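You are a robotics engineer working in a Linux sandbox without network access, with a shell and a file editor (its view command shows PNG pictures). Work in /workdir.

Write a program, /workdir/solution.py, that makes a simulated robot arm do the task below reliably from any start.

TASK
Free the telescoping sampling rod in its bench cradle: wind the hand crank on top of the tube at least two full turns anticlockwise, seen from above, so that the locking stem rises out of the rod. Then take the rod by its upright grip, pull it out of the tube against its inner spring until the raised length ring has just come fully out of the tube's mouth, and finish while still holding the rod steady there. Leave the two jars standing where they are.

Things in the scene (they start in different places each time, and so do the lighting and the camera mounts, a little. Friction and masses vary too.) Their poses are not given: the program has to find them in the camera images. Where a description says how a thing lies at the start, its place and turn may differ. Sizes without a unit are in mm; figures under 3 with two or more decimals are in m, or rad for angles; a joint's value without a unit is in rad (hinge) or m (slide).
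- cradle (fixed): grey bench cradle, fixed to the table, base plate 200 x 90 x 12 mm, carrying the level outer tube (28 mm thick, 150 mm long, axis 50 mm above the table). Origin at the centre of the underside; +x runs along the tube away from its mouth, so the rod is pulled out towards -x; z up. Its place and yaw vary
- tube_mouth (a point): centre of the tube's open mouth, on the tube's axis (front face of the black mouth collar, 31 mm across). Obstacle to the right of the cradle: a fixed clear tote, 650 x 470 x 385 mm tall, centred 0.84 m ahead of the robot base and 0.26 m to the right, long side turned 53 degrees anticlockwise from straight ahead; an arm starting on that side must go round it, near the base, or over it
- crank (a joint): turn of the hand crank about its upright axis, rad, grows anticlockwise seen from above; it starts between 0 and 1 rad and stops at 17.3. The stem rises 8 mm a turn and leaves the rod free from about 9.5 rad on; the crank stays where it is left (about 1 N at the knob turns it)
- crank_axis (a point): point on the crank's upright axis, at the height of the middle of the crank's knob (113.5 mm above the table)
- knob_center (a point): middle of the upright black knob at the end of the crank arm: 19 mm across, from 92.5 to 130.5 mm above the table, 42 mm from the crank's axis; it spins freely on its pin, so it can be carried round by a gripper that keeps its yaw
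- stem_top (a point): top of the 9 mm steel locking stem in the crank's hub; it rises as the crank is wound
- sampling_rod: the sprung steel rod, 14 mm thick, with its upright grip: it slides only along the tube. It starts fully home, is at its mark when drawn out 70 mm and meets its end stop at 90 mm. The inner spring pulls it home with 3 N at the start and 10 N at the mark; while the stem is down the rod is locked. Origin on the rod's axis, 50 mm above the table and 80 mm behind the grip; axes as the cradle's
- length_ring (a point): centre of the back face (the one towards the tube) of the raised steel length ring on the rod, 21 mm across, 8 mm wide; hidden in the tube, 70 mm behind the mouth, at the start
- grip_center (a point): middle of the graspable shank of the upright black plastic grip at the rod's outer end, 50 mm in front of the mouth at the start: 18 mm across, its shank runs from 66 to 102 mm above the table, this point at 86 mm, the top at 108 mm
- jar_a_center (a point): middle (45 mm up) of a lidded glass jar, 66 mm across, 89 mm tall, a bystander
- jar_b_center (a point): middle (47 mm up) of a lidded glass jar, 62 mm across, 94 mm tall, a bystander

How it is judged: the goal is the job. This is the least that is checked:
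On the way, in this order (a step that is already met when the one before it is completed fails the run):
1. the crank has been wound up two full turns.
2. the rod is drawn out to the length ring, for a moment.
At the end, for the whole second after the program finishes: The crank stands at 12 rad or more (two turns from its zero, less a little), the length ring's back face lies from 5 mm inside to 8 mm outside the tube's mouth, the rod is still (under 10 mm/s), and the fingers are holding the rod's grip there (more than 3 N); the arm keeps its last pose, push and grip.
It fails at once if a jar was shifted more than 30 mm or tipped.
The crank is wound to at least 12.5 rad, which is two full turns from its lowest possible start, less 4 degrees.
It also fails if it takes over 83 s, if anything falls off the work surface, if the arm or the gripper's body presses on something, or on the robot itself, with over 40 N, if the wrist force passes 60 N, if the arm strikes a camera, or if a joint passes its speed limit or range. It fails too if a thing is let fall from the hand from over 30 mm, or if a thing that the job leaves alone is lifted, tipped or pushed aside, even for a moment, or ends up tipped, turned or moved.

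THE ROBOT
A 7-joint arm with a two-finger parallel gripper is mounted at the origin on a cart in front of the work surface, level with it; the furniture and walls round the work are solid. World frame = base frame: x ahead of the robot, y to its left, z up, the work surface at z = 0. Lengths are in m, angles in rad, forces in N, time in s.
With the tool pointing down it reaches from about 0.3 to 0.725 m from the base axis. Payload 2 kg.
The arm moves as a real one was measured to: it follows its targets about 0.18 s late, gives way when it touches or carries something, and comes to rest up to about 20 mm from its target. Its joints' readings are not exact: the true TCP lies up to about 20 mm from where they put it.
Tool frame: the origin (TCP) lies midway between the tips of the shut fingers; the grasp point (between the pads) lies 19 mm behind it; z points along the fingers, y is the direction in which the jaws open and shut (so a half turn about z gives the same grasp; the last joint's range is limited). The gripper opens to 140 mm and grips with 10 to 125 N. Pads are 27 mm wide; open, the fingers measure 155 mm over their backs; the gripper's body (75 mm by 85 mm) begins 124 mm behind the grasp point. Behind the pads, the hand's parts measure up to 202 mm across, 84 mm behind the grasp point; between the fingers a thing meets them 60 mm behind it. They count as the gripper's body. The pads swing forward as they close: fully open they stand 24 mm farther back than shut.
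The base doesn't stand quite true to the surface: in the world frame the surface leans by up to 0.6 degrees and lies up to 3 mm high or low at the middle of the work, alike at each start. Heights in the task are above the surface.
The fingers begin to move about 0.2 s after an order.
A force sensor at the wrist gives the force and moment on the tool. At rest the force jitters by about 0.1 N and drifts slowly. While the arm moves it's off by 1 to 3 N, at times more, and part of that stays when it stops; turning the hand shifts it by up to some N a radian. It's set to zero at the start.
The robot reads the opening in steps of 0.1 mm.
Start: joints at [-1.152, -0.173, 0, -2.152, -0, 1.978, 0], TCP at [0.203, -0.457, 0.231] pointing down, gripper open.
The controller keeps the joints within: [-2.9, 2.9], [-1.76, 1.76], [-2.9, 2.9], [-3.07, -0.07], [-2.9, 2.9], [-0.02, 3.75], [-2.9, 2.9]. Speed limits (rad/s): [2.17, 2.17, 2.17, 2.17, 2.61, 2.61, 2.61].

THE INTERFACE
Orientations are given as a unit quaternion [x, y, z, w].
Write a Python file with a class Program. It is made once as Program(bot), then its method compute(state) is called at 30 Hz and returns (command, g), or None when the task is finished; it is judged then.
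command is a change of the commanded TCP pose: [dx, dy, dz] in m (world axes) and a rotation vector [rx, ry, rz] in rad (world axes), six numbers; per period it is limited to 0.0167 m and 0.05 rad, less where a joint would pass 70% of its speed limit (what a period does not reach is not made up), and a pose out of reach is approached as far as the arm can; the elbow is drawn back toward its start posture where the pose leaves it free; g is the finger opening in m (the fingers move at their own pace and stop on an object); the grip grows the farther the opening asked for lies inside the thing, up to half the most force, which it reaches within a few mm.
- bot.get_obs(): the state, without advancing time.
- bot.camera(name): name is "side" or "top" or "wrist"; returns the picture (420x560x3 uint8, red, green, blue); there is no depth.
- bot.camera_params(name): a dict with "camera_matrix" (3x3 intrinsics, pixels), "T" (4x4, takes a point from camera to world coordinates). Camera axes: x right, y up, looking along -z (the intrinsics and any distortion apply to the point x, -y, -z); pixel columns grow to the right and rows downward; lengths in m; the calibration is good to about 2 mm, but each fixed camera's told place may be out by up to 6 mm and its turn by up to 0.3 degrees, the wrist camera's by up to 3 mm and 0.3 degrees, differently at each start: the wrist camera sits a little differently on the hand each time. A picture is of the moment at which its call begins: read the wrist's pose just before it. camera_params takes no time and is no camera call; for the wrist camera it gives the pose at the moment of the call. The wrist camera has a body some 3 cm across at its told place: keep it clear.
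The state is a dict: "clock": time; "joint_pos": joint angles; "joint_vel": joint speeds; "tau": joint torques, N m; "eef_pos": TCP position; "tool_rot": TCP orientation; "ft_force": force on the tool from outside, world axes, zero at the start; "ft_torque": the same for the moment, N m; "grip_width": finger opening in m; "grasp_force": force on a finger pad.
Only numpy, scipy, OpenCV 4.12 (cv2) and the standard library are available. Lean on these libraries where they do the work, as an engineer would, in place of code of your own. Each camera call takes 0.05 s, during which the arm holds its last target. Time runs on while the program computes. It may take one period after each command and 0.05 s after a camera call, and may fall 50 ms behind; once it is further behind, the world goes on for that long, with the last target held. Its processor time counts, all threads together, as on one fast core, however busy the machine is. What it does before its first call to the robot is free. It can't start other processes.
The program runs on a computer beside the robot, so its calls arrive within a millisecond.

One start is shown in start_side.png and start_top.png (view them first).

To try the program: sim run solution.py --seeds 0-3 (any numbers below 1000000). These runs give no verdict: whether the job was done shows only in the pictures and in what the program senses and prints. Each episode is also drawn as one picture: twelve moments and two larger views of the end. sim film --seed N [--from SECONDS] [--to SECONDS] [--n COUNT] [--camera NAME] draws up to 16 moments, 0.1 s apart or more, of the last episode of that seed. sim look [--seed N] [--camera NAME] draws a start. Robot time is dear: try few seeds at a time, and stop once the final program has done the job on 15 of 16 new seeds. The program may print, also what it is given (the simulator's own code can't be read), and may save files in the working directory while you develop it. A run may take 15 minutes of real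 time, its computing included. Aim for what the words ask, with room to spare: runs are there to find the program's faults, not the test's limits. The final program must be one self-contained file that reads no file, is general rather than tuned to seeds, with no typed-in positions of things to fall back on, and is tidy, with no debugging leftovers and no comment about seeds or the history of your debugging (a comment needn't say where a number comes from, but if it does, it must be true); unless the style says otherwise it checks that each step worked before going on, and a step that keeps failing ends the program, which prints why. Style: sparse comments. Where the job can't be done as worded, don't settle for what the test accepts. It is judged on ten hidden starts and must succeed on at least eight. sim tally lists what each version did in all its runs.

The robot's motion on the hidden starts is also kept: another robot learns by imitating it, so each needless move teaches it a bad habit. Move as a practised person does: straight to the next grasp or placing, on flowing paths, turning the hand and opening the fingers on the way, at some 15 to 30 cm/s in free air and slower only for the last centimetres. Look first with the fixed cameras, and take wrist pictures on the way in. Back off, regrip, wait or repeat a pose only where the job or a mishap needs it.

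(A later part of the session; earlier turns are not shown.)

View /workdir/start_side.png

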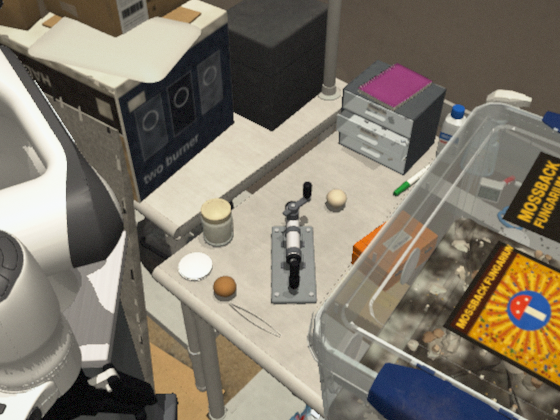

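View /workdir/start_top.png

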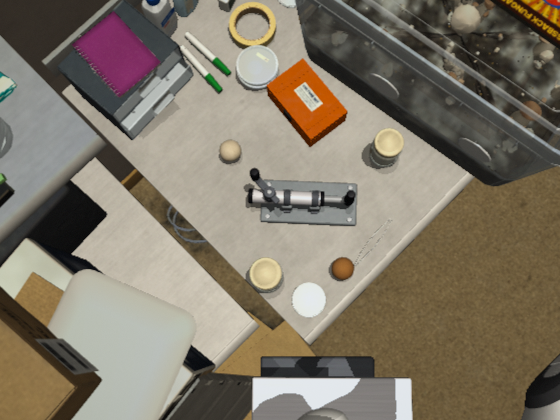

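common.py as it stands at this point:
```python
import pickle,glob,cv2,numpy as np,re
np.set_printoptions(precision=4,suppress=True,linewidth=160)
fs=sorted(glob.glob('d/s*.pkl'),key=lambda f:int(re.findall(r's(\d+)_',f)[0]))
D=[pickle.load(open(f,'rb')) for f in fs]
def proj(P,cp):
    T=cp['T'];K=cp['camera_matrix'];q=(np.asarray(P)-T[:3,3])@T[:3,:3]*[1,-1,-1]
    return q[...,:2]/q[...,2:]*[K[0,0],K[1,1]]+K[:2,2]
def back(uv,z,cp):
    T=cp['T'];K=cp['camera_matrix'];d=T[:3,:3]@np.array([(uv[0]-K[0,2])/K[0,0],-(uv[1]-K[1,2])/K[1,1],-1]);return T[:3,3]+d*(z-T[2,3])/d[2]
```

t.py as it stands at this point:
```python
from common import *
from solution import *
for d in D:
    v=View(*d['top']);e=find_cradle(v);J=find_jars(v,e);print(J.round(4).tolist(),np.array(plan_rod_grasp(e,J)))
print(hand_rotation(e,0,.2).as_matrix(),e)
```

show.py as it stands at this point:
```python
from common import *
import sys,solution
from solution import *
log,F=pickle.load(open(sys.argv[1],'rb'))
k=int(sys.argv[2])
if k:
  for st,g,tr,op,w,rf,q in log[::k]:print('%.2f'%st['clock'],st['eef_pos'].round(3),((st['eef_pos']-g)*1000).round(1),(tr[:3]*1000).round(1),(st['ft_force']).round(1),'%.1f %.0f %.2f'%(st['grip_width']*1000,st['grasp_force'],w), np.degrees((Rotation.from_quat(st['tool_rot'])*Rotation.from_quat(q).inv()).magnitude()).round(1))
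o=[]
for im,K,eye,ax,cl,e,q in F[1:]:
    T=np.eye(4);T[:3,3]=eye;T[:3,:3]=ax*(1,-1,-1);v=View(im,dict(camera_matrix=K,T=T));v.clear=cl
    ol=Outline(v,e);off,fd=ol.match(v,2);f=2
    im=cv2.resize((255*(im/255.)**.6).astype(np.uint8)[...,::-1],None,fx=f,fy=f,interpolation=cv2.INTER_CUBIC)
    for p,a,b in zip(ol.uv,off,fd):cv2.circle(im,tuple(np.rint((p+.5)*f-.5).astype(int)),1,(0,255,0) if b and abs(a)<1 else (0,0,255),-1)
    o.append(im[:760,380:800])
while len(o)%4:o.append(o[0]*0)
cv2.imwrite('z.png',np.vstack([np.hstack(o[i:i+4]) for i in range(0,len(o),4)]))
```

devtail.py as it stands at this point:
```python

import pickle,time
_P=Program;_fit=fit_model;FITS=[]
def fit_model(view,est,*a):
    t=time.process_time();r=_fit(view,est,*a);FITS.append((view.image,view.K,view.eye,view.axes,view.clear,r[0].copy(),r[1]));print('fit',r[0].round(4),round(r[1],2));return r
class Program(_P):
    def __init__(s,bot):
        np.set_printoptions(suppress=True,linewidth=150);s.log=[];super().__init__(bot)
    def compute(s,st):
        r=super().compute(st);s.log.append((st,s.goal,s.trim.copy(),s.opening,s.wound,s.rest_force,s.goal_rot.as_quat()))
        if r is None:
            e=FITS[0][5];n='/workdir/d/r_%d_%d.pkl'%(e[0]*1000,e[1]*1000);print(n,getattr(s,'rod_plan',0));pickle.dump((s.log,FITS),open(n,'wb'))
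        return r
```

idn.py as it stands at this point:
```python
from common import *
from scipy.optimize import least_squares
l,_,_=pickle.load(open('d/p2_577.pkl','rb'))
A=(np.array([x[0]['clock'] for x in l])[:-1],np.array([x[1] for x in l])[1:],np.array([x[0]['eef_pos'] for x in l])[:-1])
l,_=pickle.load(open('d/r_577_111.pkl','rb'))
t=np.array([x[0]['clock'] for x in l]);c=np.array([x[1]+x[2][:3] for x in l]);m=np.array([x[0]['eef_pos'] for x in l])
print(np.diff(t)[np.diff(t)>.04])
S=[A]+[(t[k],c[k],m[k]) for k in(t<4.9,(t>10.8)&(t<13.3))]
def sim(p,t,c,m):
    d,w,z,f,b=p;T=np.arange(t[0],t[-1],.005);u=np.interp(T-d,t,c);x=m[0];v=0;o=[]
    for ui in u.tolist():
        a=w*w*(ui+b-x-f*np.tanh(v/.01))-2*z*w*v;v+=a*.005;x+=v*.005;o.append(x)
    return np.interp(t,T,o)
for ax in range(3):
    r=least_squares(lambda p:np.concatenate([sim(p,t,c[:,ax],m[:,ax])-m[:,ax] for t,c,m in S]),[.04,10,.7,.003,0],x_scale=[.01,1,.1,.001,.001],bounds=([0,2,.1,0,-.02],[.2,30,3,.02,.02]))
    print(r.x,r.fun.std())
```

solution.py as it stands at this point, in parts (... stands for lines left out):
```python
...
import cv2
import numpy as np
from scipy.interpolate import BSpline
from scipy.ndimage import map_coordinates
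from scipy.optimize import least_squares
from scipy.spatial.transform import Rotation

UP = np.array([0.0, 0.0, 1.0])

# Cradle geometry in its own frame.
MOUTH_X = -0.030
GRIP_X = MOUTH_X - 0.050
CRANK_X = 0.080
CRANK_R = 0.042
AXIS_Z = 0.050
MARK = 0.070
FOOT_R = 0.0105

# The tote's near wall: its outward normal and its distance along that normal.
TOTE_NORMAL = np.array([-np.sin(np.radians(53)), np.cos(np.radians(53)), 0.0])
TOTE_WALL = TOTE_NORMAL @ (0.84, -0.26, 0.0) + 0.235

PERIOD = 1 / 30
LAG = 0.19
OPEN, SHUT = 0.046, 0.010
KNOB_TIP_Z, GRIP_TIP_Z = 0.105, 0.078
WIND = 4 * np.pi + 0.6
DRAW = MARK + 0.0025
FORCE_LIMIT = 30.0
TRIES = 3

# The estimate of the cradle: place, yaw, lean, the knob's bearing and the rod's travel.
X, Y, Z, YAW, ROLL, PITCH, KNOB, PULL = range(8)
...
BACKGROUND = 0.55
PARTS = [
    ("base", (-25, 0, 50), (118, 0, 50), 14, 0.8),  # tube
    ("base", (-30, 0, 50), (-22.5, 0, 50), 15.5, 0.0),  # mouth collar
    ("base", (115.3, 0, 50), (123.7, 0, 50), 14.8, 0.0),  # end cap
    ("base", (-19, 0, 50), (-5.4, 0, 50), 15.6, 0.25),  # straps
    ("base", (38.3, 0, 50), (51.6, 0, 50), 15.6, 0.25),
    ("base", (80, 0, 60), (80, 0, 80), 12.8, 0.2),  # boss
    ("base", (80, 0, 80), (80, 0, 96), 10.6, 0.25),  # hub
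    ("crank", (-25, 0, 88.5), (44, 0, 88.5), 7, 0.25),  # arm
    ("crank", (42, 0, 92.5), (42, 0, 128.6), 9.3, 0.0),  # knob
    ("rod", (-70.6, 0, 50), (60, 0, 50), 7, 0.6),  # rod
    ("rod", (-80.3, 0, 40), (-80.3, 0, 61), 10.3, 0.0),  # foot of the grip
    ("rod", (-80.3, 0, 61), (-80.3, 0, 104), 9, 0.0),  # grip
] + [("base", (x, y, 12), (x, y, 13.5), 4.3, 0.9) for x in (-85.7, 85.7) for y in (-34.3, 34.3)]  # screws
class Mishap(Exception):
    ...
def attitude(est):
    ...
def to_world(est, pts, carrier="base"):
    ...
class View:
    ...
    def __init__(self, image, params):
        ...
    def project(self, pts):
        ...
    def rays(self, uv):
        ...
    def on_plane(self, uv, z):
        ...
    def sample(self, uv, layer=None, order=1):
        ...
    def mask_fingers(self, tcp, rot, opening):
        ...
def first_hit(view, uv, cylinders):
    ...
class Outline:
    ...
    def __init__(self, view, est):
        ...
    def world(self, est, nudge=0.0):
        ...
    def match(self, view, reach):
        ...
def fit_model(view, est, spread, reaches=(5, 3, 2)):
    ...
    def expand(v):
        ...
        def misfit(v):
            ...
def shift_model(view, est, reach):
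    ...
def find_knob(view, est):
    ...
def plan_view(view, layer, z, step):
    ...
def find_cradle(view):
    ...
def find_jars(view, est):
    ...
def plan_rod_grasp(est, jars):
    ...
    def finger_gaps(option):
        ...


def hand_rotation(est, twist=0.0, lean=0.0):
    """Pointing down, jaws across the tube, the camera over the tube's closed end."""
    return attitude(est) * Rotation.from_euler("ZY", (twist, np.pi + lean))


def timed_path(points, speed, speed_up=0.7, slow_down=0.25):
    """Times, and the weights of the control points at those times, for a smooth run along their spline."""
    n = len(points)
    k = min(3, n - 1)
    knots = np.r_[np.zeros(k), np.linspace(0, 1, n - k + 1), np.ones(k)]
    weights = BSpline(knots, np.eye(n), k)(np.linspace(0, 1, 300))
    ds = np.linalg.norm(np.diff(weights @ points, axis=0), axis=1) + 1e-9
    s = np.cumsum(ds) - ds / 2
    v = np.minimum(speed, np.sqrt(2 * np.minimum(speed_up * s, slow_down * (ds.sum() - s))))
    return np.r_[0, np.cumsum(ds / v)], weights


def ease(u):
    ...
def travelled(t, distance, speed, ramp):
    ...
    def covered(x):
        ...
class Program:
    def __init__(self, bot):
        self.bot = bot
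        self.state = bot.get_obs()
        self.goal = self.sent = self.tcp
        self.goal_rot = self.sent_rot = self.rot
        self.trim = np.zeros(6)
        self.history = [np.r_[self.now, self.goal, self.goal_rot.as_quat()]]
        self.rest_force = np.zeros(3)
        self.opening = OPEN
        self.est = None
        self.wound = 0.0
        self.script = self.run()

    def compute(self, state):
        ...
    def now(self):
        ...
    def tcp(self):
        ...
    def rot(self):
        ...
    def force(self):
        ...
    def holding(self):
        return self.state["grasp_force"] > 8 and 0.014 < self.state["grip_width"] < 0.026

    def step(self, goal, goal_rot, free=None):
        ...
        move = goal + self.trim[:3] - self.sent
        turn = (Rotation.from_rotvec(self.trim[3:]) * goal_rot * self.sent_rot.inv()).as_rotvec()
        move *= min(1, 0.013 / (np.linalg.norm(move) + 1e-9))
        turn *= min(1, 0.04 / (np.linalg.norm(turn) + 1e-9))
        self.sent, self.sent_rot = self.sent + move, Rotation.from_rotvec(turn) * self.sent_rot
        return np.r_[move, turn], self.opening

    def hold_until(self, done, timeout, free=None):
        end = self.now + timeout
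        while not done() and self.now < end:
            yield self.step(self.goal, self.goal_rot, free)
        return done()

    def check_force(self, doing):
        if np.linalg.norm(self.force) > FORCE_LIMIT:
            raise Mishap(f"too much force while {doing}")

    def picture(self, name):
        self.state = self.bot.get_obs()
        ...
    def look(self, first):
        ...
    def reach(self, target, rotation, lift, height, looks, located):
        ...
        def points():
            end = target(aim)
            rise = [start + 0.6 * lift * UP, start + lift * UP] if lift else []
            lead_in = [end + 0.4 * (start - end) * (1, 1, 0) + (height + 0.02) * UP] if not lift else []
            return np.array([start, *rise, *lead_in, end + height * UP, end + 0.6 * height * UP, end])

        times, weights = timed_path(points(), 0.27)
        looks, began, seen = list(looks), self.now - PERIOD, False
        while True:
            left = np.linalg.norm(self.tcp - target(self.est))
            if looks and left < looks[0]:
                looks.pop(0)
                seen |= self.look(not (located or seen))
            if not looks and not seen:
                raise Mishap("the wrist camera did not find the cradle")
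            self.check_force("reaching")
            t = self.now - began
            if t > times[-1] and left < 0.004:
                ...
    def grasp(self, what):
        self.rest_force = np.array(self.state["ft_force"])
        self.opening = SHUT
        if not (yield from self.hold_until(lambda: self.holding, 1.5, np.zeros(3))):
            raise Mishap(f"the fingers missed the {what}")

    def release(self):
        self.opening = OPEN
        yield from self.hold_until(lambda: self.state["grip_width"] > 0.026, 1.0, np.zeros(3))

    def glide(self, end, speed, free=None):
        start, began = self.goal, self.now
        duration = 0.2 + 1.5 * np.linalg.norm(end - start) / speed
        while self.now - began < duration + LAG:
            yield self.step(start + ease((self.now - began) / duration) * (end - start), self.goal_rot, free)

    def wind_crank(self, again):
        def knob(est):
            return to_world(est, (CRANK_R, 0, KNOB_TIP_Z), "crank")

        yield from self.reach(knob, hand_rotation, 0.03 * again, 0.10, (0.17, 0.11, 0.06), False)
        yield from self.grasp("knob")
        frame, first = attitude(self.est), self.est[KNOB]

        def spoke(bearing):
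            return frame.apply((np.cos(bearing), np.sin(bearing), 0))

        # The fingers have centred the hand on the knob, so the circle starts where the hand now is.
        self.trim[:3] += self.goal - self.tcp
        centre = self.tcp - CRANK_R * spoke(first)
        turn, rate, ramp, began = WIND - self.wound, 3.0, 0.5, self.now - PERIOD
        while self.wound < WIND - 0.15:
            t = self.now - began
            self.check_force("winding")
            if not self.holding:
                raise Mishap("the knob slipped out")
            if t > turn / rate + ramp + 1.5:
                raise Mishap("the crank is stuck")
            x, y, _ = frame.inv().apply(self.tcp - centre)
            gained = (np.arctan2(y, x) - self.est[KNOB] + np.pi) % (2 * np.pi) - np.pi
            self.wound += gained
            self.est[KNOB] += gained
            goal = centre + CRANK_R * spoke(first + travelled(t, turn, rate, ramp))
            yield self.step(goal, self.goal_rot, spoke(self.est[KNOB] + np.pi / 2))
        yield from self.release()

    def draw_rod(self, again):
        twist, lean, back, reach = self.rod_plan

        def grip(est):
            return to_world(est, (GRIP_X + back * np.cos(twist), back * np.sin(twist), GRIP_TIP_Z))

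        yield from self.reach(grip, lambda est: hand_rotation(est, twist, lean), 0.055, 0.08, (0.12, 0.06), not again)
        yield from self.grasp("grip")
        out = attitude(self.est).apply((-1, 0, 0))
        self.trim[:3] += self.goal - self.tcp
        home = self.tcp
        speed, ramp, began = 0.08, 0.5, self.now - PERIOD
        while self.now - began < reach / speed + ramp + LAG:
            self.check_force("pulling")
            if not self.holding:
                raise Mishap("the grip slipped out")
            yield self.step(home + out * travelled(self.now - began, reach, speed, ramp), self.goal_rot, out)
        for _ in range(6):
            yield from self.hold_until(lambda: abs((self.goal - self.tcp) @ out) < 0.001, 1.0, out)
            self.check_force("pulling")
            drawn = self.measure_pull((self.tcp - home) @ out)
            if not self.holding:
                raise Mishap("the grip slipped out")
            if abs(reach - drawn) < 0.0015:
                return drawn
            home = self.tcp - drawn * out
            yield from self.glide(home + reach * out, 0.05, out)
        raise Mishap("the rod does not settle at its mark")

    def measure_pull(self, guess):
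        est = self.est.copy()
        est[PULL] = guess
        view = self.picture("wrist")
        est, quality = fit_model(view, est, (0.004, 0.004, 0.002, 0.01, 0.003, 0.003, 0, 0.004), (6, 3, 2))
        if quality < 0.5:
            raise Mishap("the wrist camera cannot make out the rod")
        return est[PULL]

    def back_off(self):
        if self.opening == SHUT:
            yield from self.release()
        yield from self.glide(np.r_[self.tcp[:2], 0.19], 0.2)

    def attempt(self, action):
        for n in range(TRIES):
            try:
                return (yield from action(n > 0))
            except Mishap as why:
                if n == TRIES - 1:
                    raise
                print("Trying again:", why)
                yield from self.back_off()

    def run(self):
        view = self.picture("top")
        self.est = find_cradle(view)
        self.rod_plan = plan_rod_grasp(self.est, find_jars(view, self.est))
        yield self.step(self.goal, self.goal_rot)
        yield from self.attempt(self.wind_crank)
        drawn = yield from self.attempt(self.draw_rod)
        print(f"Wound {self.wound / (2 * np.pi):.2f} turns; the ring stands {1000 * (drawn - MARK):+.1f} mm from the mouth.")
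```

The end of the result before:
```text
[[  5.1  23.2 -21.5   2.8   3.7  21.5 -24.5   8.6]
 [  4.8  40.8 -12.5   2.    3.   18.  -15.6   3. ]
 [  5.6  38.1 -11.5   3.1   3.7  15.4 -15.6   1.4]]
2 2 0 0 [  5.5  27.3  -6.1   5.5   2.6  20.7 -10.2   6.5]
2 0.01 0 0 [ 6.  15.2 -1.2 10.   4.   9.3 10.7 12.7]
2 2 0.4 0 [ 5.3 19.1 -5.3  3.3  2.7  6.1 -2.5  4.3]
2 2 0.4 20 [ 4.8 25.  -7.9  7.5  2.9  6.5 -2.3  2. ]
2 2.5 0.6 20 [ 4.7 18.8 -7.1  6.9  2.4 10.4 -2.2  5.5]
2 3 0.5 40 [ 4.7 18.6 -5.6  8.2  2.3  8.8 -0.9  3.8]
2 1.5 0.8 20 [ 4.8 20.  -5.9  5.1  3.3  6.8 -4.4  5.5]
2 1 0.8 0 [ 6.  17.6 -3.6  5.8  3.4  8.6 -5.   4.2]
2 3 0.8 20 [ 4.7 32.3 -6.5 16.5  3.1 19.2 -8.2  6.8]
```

```bash
cd /workdir; python3 - <<'E'
s=open('solution.py').read()
def rep(a,b):
    global s
    assert s.count(a)==1,a
    s=s.replace(a,b)
def between(a,b,new):
    global s
    i=s.index(a);j=s.index(b,i);s=s[:i]+new+s[j:]
rep("LAG = 0.19\nOPEN, SHUT = 0.046, 0.010","LAG = 0.2\nGIVE = 0.0022  # m/N, the arm under load\nOPEN, SHUT = 0.056, 0.010")
rep("WIND = 4 * np.pi + 0.6","WIND = 4 * np.pi + 0.55")
rep("def timed_path(points, speed, speed_up=0.7, slow_down=0.25):","def timed_path(points, speed):")
rep("v = np.minimum(speed, np.sqrt(2 * np.minimum(speed_up * s, slow_down * (ds.sum() - s))))","v = np.minimum(np.minimum(speed, np.sqrt(1.2 * s)), 0.025 + 1.9 * (ds.sum() - s))")
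rep("        self.trim = np.zeros(6)\n","        self.trim = np.zeros(6)\n        self.push = np.zeros(3)\n")
between("    def step(","    def hold_until",'''    def step(self, goal, goal_rot, free=None, load=0.0):
        """One command. Feedback removes the arm's tracking error; while the hand holds something it
        does so only along the direction `free`, and yields to force across it."""
        self.goal, self.goal_rot = goal, goal_rot
        self.history = self.history[-20:] + [np.r_[self.now, goal, goal_rot.as_quat()]]
        past = np.array(self.history)
        then = self.now - LAG + np.array([-0.04, 0, 0.04])
        error = np.array([np.interp(then, past[:, 0], column).mean() for column in past.T[1:4]]) - self.tcp
        due_rot = Rotation.from_quat(past[np.abs(past[:, 0] - then[1]).argmin(), 4:])
        rate = 1.5 * np.r_[error, (due_rot * self.rot.inv()).as_rotvec()]
        if free is None:
            self.push += 0.5 * (0.5 * error - self.push)
        else:
            across = self.force - (self.force @ free) * free
            across *= max(0.0, 1 - 2.0 / (np.linalg.norm(across) + 1e-9))
            rate[:3] = 2.5 * (error @ free) * free + 0.0015 * across
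            self.push += 0.5 * ((0.5 * error @ free + GIVE * load) * free - self.push)
        self.trim = np.clip(self.trim + rate * PERIOD, *np.outer((-1, 1), [0.035] * 3 + [0.08] * 3))
        move = goal + self.trim[:3] + self.push - self.sent
        turn = (Rotation.from_rotvec(self.trim[3:]) * goal_rot * self.sent_rot.inv()).as_rotvec()
        move *= min(1, 0.013 / (np.linalg.norm(move) + 1e-9))
        turn *= min(1, 0.04 / (np.linalg.norm(turn) + 1e-9))
        self.sent, self.sent_rot = self.sent + move, Rotation.from_rotvec(turn) * self.sent_rot
        return np.r_[move, turn], self.opening

    def rebase(self):
        """Take the present place as the goal, dropping what feedback has built up."""
        self.goal = self.tcp
        self.history = [np.r_[self.now, self.goal, self.goal_rot.as_quat()]]
        self.trim[:3] = 0.5 * (self.sent - self.goal)
        self.push = self.trim[:3].copy()

''')
between("    def hold_until","    def check_force",'''    def hold_until(self, done, timeout):
        end = self.now + timeout
        while not done() and self.now < end:
            yield self.step(self.goal, self.goal_rot, STILL)
        return done()

''')
rep("UP = np.array([0.0, 0.0, 1.0])\n","UP = np.array([0.0, 0.0, 1.0])\nSTILL = np.zeros(3)\n")
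rep("1.5, np.zeros(3))):\n            raise Mishap(f\"the fingers missed the {what}\")","1.5)):\n            raise Mishap(f\"the fingers missed the {what}\")\n        self.rebase()")
rep("> 0.026, 1.0, np.zeros(3))","> 0.026, 1.0)\n        self.rebase()")
rep('0.014 < self.state["grip_width"]','0.012 < self.state["grip_width"]')
rep("if t > times[-1] and left < 0.004:","if t > times[-1] - 0.1 and left < 0.005:")
between("    def glide(","    def wind_crank",'')
between("        # The fingers have centred","    def draw_rod",'''        # The fingers have centred the hand on the knob, so the circle starts where the hand now is.
        centre = self.tcp - CRANK_R * spoke(first)
        turn, rate, ramp, began = WIND + 0.3 - self.wound, 3.0, 0.5, self.now - PERIOD
        while self.wound < WIND:
            t = self.now - began
            self.check_force("winding")
            if not self.holding:
                raise Mishap("the knob slipped out")
            overtime = max(0.0, t - turn / rate - ramp)
            if overtime > 2:
                raise Mishap("the crank is stuck")
            x, y, _ = frame.inv().apply(self.tcp - centre)
            gained = (np.arctan2(y, x) - self.est[KNOB] + np.pi) % (2 * np.pi) - np.pi
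            self.wound += gained
            self.est[KNOB] += gained
            goal = centre + CRANK_R * spoke(first + travelled(t, turn, rate, ramp) + 0.4 * overtime)
            yield self.step(goal, self.goal_rot, STILL)
        yield from self.release()

''')
between("        out = attitude(self.est).apply((-1","    def attempt",'''        home = self.tcp
        out = attitude(self.est).apply((-1, 0, 0))
        speed, ramp, began = 0.09, 0.5, self.now - PERIOD
        slip, looks, steady = 0.0, [0.6 * reach], 0
        while self.now - began < 6:
            self.check_force("pulling")
            if not self.holding:
                raise Mishap("the grip slipped out")
            drawn = (self.tcp - home) @ out - slip
            steady = steady + 1 if abs(drawn - reach) < 0.001 else 0
            if steady > 5 or (looks and drawn > looks[0]):
                seen = self.measure_pull(drawn)
                if steady and abs(seen - reach) < 0.0015:
                    return seen
                slip, looks, steady = slip + drawn - seen, [], 0
            due = travelled(self.now - began, reach, speed, ramp)
            spring = 3 * ease((self.now - began) / 0.2) + 100 * due
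            yield self.step(home + (due + slip) * out, self.goal_rot, out, spring)
        raise Mishap("the rod does not come to its mark")

    def measure_pull(self, guess):
        """The rod's travel, from where the bright rod meets the grip's black foot in a wrist picture."""
        est = self.est.copy()
        est[PULL] = guess
        view = self.picture("wrist")
        est, quality = fit_model(view, est, (0.004, 0.004, 0.002, 0.01, 0.003, 0.003, 0, 0), (6, 3, 2))
        pulls = guess + np.arange(-0.015, 0.015, 0.0002)
        line = [[(GRIP_X + FOOT_R - p, y, AXIS_Z + 0.007) for p in pulls] for y in (-0.002, 0, 0.002)]
        light = np.mean([view.sample(view.project(to_world(est, pts))) ** 2 for pts in line], axis=0)
        drop = (light[:-8] - light[8:]) / (light[:-8] + light[8:] + 40)
        if quality < 0.5 or drop.max() < 0.1:
            raise Mishap("the wrist camera cannot make out the rod")
        return pulls[4 + drop.argmax()]

    def back_off(self):
        if self.opening == SHUT:
            yield from self.release()
        start, began = self.goal, self.now
        while self.now - began < 0.8:
            yield self.step(start + ease((self.now - began) / 0.8) * (0.19 - start[2]) * UP, self.goal_rot)

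''')
open('solution.py','w').write(s)
t=open('devtail.py').read()
t+='''    def measure_pull(s,g):
        r=super().measure_pull(g);print('pull %.1f -> %.1f at %.2f'%(g*1e3,r*1e3,s.now));return r
    def grasp(s,what):
        E=np.array([l[0]['eef_pos'] for l in s.log[-50:]])-s.goal;n=(E[:,2]<.032)&(np.linalg.norm(E[:,:2],axis=1)<.08)
        print('%s t %.2f lat %.1f zmin %.1f Fmax %.1f'%(what,s.now,1e3*np.linalg.norm(E[n,:2],axis=1).max(),1e3*E[:,2].min(),max(np.linalg.norm(l[0]['ft_force']) for l in s.log[-40:])))
        yield from super().grasp(what)
'''
t=t.replace("s.log.append((st,s.goal,s.trim.copy()","s.log.append((st,s.goal,s.trim+np.r_[s.push,0,0,0]")
open('devtail.py','w').write(t)
E
cat > t.py <<'E'
from common import *
import solution as S
from solution import *
log,F=pickle.load(open('d/r_577_111.pkl','rb'))
for im,K,eye,ax,cl,e,q in F[1:]:
    T=np.eye(4);T[:3,3]=eye;T[:3,:3]=ax*(1,-1,-1);v=View(im,dict(camera_matrix=K,T=T));v.clear=cl
    class P:est=e;picture=lambda s,n:v
    try:print(Program.measure_pull(P(),e[PULL]))
    except Mishap as m:print(m)
E
python3 t.py; cat solution.py devtail.py > dev.py; sim run dev.py --seeds 1-2
```

```text
0.0012000000000000413
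0.0014000000000000436
the wrist camera cannot make out the rod
0.0012000000000000413
0.0006000000000000415
0.07128624263712977
0.0721636117812109
seed 1: ran (15.27 s, 0.07 s of it while the program computed)
  peaks (forces smoothed over 0.04 s; joint_speed as a share of its limit): {'wrist_N': 11.83, 'joint_speed': 0.32}
  printed:
    fit [ 0.5033  0.0819  0.      1.8869  0.      0.     -1.2632  0.    ] 0.94
    fit [ 0.5197  0.0595  0.0073  1.8707 -0.0305  0.0332 -1.2654  0.    ] 0.89
    fit [ 0.5204  0.0604  0.0056  1.8705 -0.0242  0.0343 -1.2612  0.    ] 0.96
    fit [ 0.5203  0.0616  0.0048  1.8715 -0.0201  0.0359 -1.2614  0.    ] 0.97
    knob t 4.10 lat 5.7 zmin 2.3 Fmax 2.4
    fit [ 0.5198  0.0618  0.0046  1.8726 -0.023   0.0308 11.8448  0.    ] 0.95
    fit [ 0.5185  0.0615  0.0043  1.873  -0.0191  0.0292 11.832   0.    ] 0.94
    grip t 12.00 lat 4.0 zmin 4.7 Fmax 2.6
    fit [ 0.5173  0.0619  0.0014  1.8756 -0.0163  0.0304 11.832   0.0451] 0.95
    pull 45.1 -> 45.3 at 13.30
    fit [ 0.5172  0.0615 -0.0001  1.8758 -0.0181  0.0316 11.832   0.0734] 0.94
    pull 73.4 -> 73.4 at 13.92
    Wound 2.09 turns; the ring stands +3.4 mm from the mouth.
    /workdir/d/r_503_81.pkl (-0.3, np.float64(0.021751522138314883), 0.0, 0.07250000000000001)
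seed 2: ran (15.25 s, 0.05 s of it while the program computed)
  peaks (forces smoothed over 0.04 s; joint_speed as a share of its limit): {'wrist_N': 12.65, 'joint_speed': 0.37}
  printed:
    fit [ 0.5267  0.0461  0.      1.285   0.      0.     -0.9603  0.    ] 0.98
    fit [ 0.5352  0.0284  0.0033  1.2651 -0.0339  0.0162 -0.9692  0.    ] 0.92
    fit [ 0.5356  0.0295  0.0026  1.2657 -0.0384  0.0133 -0.9757  0.    ] 0.94
    fit [ 0.5338  0.0302  0.001   1.2668 -0.0307  0.0158 -0.9698  0.    ] 0.89
    knob t 4.02 lat 7.1 zmin 2.8 Fmax 2.5
    fit [ 0.5338  0.029   0.0024  1.2689 -0.0346  0.0127 12.1407  0.    ] 0.86
    fit [ 0.534   0.0297  0.0035  1.2686 -0.0329  0.0097 12.1011  0.    ] 0.94
    grip t 11.72 lat 8.9 zmin 3.3 Fmax 2.6
    fit [ 0.533   0.0304  0.0008  1.2697 -0.0314  0.0104 12.1011  0.0464] 0.93
    pull 46.4 -> 46.4 at 13.02
    fit [ 0.5327  0.0308  0.0007  1.2727 -0.0222  0.0077 12.1011  0.0724] 0.92
    pull 72.4 -> 72.6 at 13.90
    Wound 2.09 turns; the ring stands +2.6 mm from the mouth.
    /workdir/d/r_526_46.pkl (0.0, np.float64(0.0), 0.0, 0.07250000000000001)
seed 1 drawn, picture: /workdir/pics/film_16_1.png
seed 2 drawn, picture: /workdir/pics/film_16_2.png
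2 run
```

```bash
cd /workdir; python3 show.py d/r_503_81.pkl 4 | tail -n +18
```

View /workdir/z.png

View /workdir/pics/film_16_1.png

```text
2.38 [0.415 0.003 0.219] [-33.7 -49.    8.2] [ 8.5 10.7 -0.9] [0.2 0.7 1. ] 56.0 0 0.00 1.2
2.52 [0.434 0.037 0.215] [-30.5 -46.7   8.2] [ 8.5  9.7 -1.2] [-0.   0.7  1.7] 56.0 0 0.00 0.6
2.65 [0.45  0.069 0.209] [-32.4 -42.9   7.6] [ 9.3  9.1 -0.5] [0.6 0.4 0.8] 56.0 0 0.00 0.3
2.83 [0.47  0.107 0.203] [-37.9 -34.4  11.4] [11.9 11.1 -0.6] [-0.3  0.3  0.1] 56.0 0 0.00 1.8
3.02 [0.499 0.135 0.197] [-22.8 -24.   25.5] [13.5 13.7 -2.3] [0.6 0.3 0.4] 56.0 0 0.00 0.4
3.15 [0.514 0.154 0.186] [-11.2  -7.9  31.4] [12.6 11.3 -4.8] [0.6 0.8 1.9] 56.0 0 0.00 0.2
3.28 [0.525 0.166 0.166] [-2.5  2.8 25.2] [10.6  8.4 -5.2] [ 1.   1.7 -0.1] 56.0 0 0.00 0.4
3.47 [0.529 0.17  0.14 ] [ 1.2  5.4 12.6] [ 9.3  5.9 -1.3] [ 0.1  0.4 -0.5] 56.0 0 0.00 1.5
3.60 [0.531 0.168 0.129] [3.3 3.6 9.7] [ 8.   5.8 -0.4] [ 0.4 -0.2 -1.2] 56.0 0 0.00 1.7
3.73 [0.532 0.168 0.123] [4.4 3.4 9.4] [ 6.6  5.6 -1.4] [ 0.5  0.3 -0.4] 56.0 0 0.00 1.6
3.87 [0.531 0.17  0.118] [3.6 4.5 8.4] [ 6.   4.5 -2.4] [-0.2  0.3 -0.3] 56.0 0 0.00 1.2
4.00 [0.53  0.17  0.112] [1.9 4.9 4.9] [ 6.2  3.2 -2.5] [-0.4  0.5 -0.4] 56.0 0 0.00 0.8
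4.13 [0.529 0.169 0.108] [0.9 3.8 0.3] [ 7.1  4.6 -2.1] [ 0.1  0.4 -0.3] 56.0 0 0.00 0.6
4.27 [0.529 0.168 0.106] [ 1.1  2.5 -1.3] [ 7.2  5.1 -2.1] [ 0.2 -0.1  0.1] 56.0 0 0.00 0.5
4.40 [0.53  0.168 0.106] [ 1.6  3.1 -1.7] [ 7.3  5.2 -2.1] [-0.2  0.3  0.1] 33.7 0 0.00 0.3
4.53 [0.528 0.167 0.106] [ 0.  -1.   0.7] [3.  0.8 0.7] [-1.5 -0.2  1.3] 15.7 62 -0.01 0.3
4.67 [0.529 0.168 0.106] [ 2.9 -4.4  0.8] [2.5 0.5 1.2] [-1.9 -1.1  3.4] 15.7 62 -0.01 0.4
4.80 [0.528 0.168 0.106] [ 10.9 -11.3   1.3] [2.3 0.3 1.5] [-0.6 -1.7  2.6] 15.7 62 -0.00 0.4
4.93 [0.527 0.17  0.106] [ 23.8 -15.    1.9] [2.3 0.  2. ] [-0.1 -2.3  3.3] 15.7 62 0.06 0.5
5.07 [0.521 0.177 0.106] [34.6 -8.5  2.4] [ 2.4 -0.3  2.5] [ 0.9 -1.5  3.5] 15.7 62 0.27 0.7
5.20 [0.509 0.185 0.106] [38.2  5.7  2.6] [ 2.7 -0.4  2.9] [1.8 0.6 2.8] 15.7 62 0.61 0.7
5.33 [0.495 0.188 0.106] [35.5 21.   2.5] [ 2.9 -0.3  3.2] [1.3 2.7 1.9] 15.7 62 0.95 0.6
5.47 [0.48  0.186 0.105] [26.5 34.5  2.1] [3.  0.2 3.4] [-0.1  5.7  2. ] 15.7 62 1.30 0.8
5.60 [0.465 0.178 0.105] [11.8 42.9  1.5] [2.8 1.1 3.9] [-3.8  7.9  2.4] 15.7 62 1.67 1.1
5.73 [0.455 0.164 0.105] [-5.1 44.4  0.9] [1.8 2.2 4.6] [-8.7  7.4  5.2] 15.7 62 2.06 1.2
5.87 [0.451 0.145 0.106] [-21.6  36.7   0.3] [0.6 2.7 5.3] [-5.   2.2  0.4] 15.7 62 2.51 1.2
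6.00 [0.456 0.126 0.106] [-32.4  23.1  -0.1] [0.3 2.8 5.1] [-0.8  0.7 -4.9] 15.7 61 2.97 1.3
6.13 [0.466 0.113 0.106] [-38.6   9.6  -0.5] [0.3 2.9 4.9] [ 0.   2.1 -3.7] 15.7 61 3.36 1.3
6.27 [0.478 0.106 0.106] [-41.8  -4.2  -0.5] [0.2 2.8 4.8] [-2.9 -1.7 -1.1] 15.7 61 3.69 1.0
6.40 [0.493 0.104 0.106] [-37.4 -19.4  -0.2] [-0.   2.4  4.6] [-1.9 -2.8 -0.9] 15.7 61 4.08 1.1
6.53 [0.51  0.108 0.107] [-25.8 -31.4   0.4] [-0.1  2.   4.5] [-0.2 -3.3 -1.1] 15.7 62 4.51 1.2
6.67 [0.524 0.118 0.107] [-10.5 -37.3   1. ] [0.  1.5 4.5] [ 0.8 -4.1 -0.1] 15.7 62 4.96 1.4
6.80 [0.533 0.135 0.107] [  5.7 -35.7   1.8] [0.2 1.  4.6] [ 1.9 -2.  -1.2] 15.7 62 5.43 1.6
6.93 [0.533 0.154 0.107] [ 19.3 -27.1   2.3] [0.4 0.8 4.6] [ 1.4 -1.2  0.9] 15.7 62 5.92 1.7
7.07 [0.526 0.171 0.106] [ 28.  -14.7   2.5] [0.5 0.6 5. ] [-0.  -2.5  5.1] 15.7 62 6.37 1.4
7.20 [0.516 0.181 0.106] [34.  -2.7  2.7] [0.5 0.4 5.4] [-0.7 -2.2  2.5] 15.7 62 6.72 0.9
7.33 [0.505 0.186 0.106] [38.4  9.9  2.8] [0.7 0.3 5.5] [2.4 2.3 0.3] 15.7 62 6.98 0.9
7.47 [0.491 0.188 0.106] [34.7 25.2  2.5] [0.9 0.6 5.7] [2.2 3.9 0.8] 15.7 62 7.31 1.1
7.60 [0.476 0.185 0.106] [23.8 37.9  2. ] [0.9 1.2 5.7] [-0.6  6.6 -0.5] 15.7 62 7.66 0.9
7.73 [0.462 0.174 0.105] [ 7.1 44.1  1.4] [0.5 2.  5.9] [-4.6  6.1  1.9] 15.7 62 8.06 1.1
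7.87 [0.452 0.157 0.106] [-10.8  41.6   0.8] [-0.2  2.6  6.2] [-4.9  3.8 -1. ] 15.7 62 8.51 1.6
8.00 [0.452 0.137 0.106] [-25.   31.2   0.3] [-0.6  2.8  6.1] [-4.   1.7 -1.3] 15.7 62 8.97 1.9
8.13 [0.459 0.12  0.106] [-33.4  17.8  -0.2] [-0.8  2.9  5.8] [-0.1  1.4 -4. ] 15.7 61 9.42 1.7
8.27 [0.47  0.11  0.106] [-39.6   5.5  -0.6] [-0.8  3.   5.4] [-1.4  1.  -3.9] 15.7 61 9.75 1.3
8.40 [0.48  0.106 0.106] [-43.   -8.2  -0.5] [-1.   2.8  5.3] [-2.4 -2.7 -1.8] 15.7 61 10.04 1.0
8.53 [0.495 0.104 0.106] [-37.6 -23.6  -0.1] [-1.3  2.2  5.1] [-2.2 -5.  -2.1] 15.7 61 10.41 0.9
8.67 [0.512 0.108 0.107] [-24.5 -35.5   0.5] [-1.4  1.7  4.9] [-0.7 -3.5 -1.9] 15.7 61 10.84 1.0
8.80 [0.526 0.12  0.107] [ -7.2 -39.8   1.3] [-1.1  1.2  4.8] [ 1.9 -4.1 -0.6] 15.7 62 11.31 1.3
8.93 [0.533 0.138 0.107] [  9.8 -35.7   2.1] [-0.9  0.7  4.8] [ 2.2 -2.2 -1. ] 15.7 62 11.81 1.9
9.07 [0.532 0.158 0.107] [ 21.1 -24.6   2.6] [-0.5  0.5  4.9] [ 3.2 -1.   0.6] 15.7 62 12.30 2.0
9.20 [0.524 0.174 0.106] [ 21.7 -11.4   2.5] [-0.4  0.3  5.4] [ 0.7 -0.9  3.4] 15.7 62 12.74 1.7
9.33 [0.515 0.182 0.106] [16.3 -4.2  2.3] [-0.4  0.1  5.6] [-0.4 -1.8  2.2] 15.7 62 13.01 1.1
9.47 [0.512 0.184 0.106] [13.8 -2.3  2.3] [-0.4  0.   5.7] [ 1.  -0.1  0.1] 15.7 62 13.11 0.9
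9.60 [0.51  0.184 0.106] [12.8 -1.6  2.3] [-0.4  0.   5.8] [1.1 0.  0.9] 15.7 62 13.12 0.7
9.73 [0.509 0.185 0.106] [12.  -1.1  2.3] [-0.3 -0.   5.8] [ 1.1 -0.4  1.2] 15.7 62 13.12 0.6
9.87 [0.507 0.185 0.104] [-1.2  0.2 -5. ] [-5.9  0.6  2.7] [ 0.2 -0.   0. ] 46.4 0 13.12 0.7
10.00 [0.507 0.185 0.104] [ -1.8   0.9 -20. ] [-4.4  0.2  3.4] [ 0.   0.4 -0.3] 56.0 0 13.12 1.4
10.13 [0.507 0.184 0.107] [ -2.7   8.5 -39.5] [-4.3  0.7  7.1] [ 0.4 -0.  -1. ] 56.0 0 13.12 2.2
10.27 [0.509 0.18  0.123] [ -6.9  36.8 -34.5] [-4.5  1.9 11.9] [0.7 0.4 0. ] 56.0 0 13.12 3.0
10.40 [0.513 0.165 0.147] [ -8.1  57.4 -13.4] [-5.2 -0.9 12.1] [0.6 1.8 0.3] 56.0 0 13.12 3.3
10.53 [0.52  0.134 0.165] [-7.4 62.1  3.9] [-5.8 -5.3  5.9] [-0.5  0.7  0.5] 56.0 0 13.12 2.5
10.67 [0.528 0.093 0.171] [-5.1 54.2 11.4] [-7.3 -4.5  1.1] [-0.6  0.2  1.3] 56.0 0 13.12 2.1
10.85 [0.528 0.037 0.164] [-10.7  32.5  12.7] [-4.5  0.3  1.7] [-0.9 -0.9  0.8] 56.0 0 13.12 1.9
10.98 [0.526 0.014 0.159] [-14.1  21.9  21.9] [0.7 0.4 1.6] [-0.  -0.6  1.2] 56.0 0 13.12 2.0
11.12 [ 0.531 -0.003  0.152] [-9.7  8.7 29.2] [ 2.5 -0.9 -0.9] [ 0.2 -0.7  1.2] 56.0 0 13.12 1.6
11.30 [ 0.539 -0.015  0.131] [-2.1 -2.4 23.3] [ 1.   0.8 -2.8] [-0.1  0.3  0.4] 56.0 0 13.12 1.0
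11.43 [ 0.539 -0.017  0.115] [-1.2 -3.9 15. ] [ 0.3  2.5 -1.2] [-0.3 -0.8 -0.9] 56.0 0 13.12 1.1
11.57 [ 0.538 -0.016  0.102] [-2.1 -3.4  8.9] [0.9 3.  0.6] [-0.2 -0.1 -0.7] 56.0 0 13.12 1.2
11.70 [ 0.537 -0.016  0.096] [-2.8 -2.7  7.2] [1.8 3.2 1. ] [-0.4 -0.1 -0.8] 56.0 0 13.12 1.1
11.83 [ 0.538 -0.015  0.092] [-2.3 -1.7  7.9] [ 2.1  3.1 -0.2] [-0.1 -0.1  0.6] 56.0 0 13.12 0.9
11.97 [ 0.538 -0.014  0.089] [-1.7 -1.4  4.7] [ 2.2  3.2 -1.5] [ 0.4 -0.5  0.3] 56.0 0 13.12 0.7
12.10 [ 0.538 -0.015  0.086] [-1.8 -1.6  1.1] [ 1.3  2.5 -0.3] [ 0.5  0.3 -0.5] 56.0 0 13.12 0.6
12.23 [ 0.538 -0.015  0.084] [-2.3 -2.2 -0.3] [ 1.3  2.5 -0.2] [-0.2  0.3  0.1] 50.1 0 13.12 0.5
12.37 [ 0.54  -0.016  0.085] [-0.  0. -0.] [ 1.6  3.6 -0.4] [ 9.3  0.7 -6.2] 17.2 8 13.12 0.4
12.50 [ 0.54  -0.016  0.085] [0.2 1.3 0.1] [ 2.2 -2.1  0.6] [-1.9  1.   4.6] 14.6 64 13.12 0.3
12.63 [ 0.54  -0.016  0.085] [-1.5  6.3 -0.1] [ 2.8 -4.7  1.3] [-2.   3.4  4.8] 14.6 64 13.12 0.3
12.77 [ 0.541 -0.017  0.085] [-4.2 14.1 -0.3] [ 3.8 -7.6  1.7] [1.2 4.6 0.2] 14.6 63 13.12 0.5
12.90 [ 0.542 -0.022  0.085] [-6.5 20.9 -0.6] [  5.8 -12.3   1.6] [ 4.2  6.5 -2.4] 14.6 63 13.12 0.8
13.03 [ 0.545 -0.031  0.085] [-7.  23.  -0.8] [  7.7 -17.6   1.7] [0.7 6.8 0.2] 14.6 63 13.12 0.9
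13.17 [ 0.549 -0.045  0.085] [-6.3 20.8 -1.1] [  8.9 -20.9   1.9] [-0.7  7.9  1.7] 14.6 63 13.12 1.0
13.30 [ 0.553 -0.059  0.085] [-5.3 17.1 -1.3] [  9.5 -22.7   2. ] [-0.3  9.   1.2] 14.6 63 13.12 1.0
13.48 [ 0.557 -0.072  0.085] [-3.6 11.3 -1.4] [ 10.4 -25.4   2.1] [-2.5  9.   1.4] 14.6 63 13.12 0.9
13.62 [ 0.559 -0.079  0.085] [-1.9  5.6 -1.4] [ 10.9 -27.1   2.2] [-3.1  9.4  1.2] 14.6 63 13.12 0.8
13.75 [ 0.561 -0.084  0.085] [-0.4  0.4 -1.4] [ 10.7 -26.6   2.2] [-2.8  9.7  1.9] 14.6 63 13.12 0.8
13.88 [ 0.561 -0.086  0.085] [ 0.  -1.  -1.4] [ 10.4 -25.6   2.2] [-3.4  9.7  1.7] 14.6 63 13.12 0.8
```

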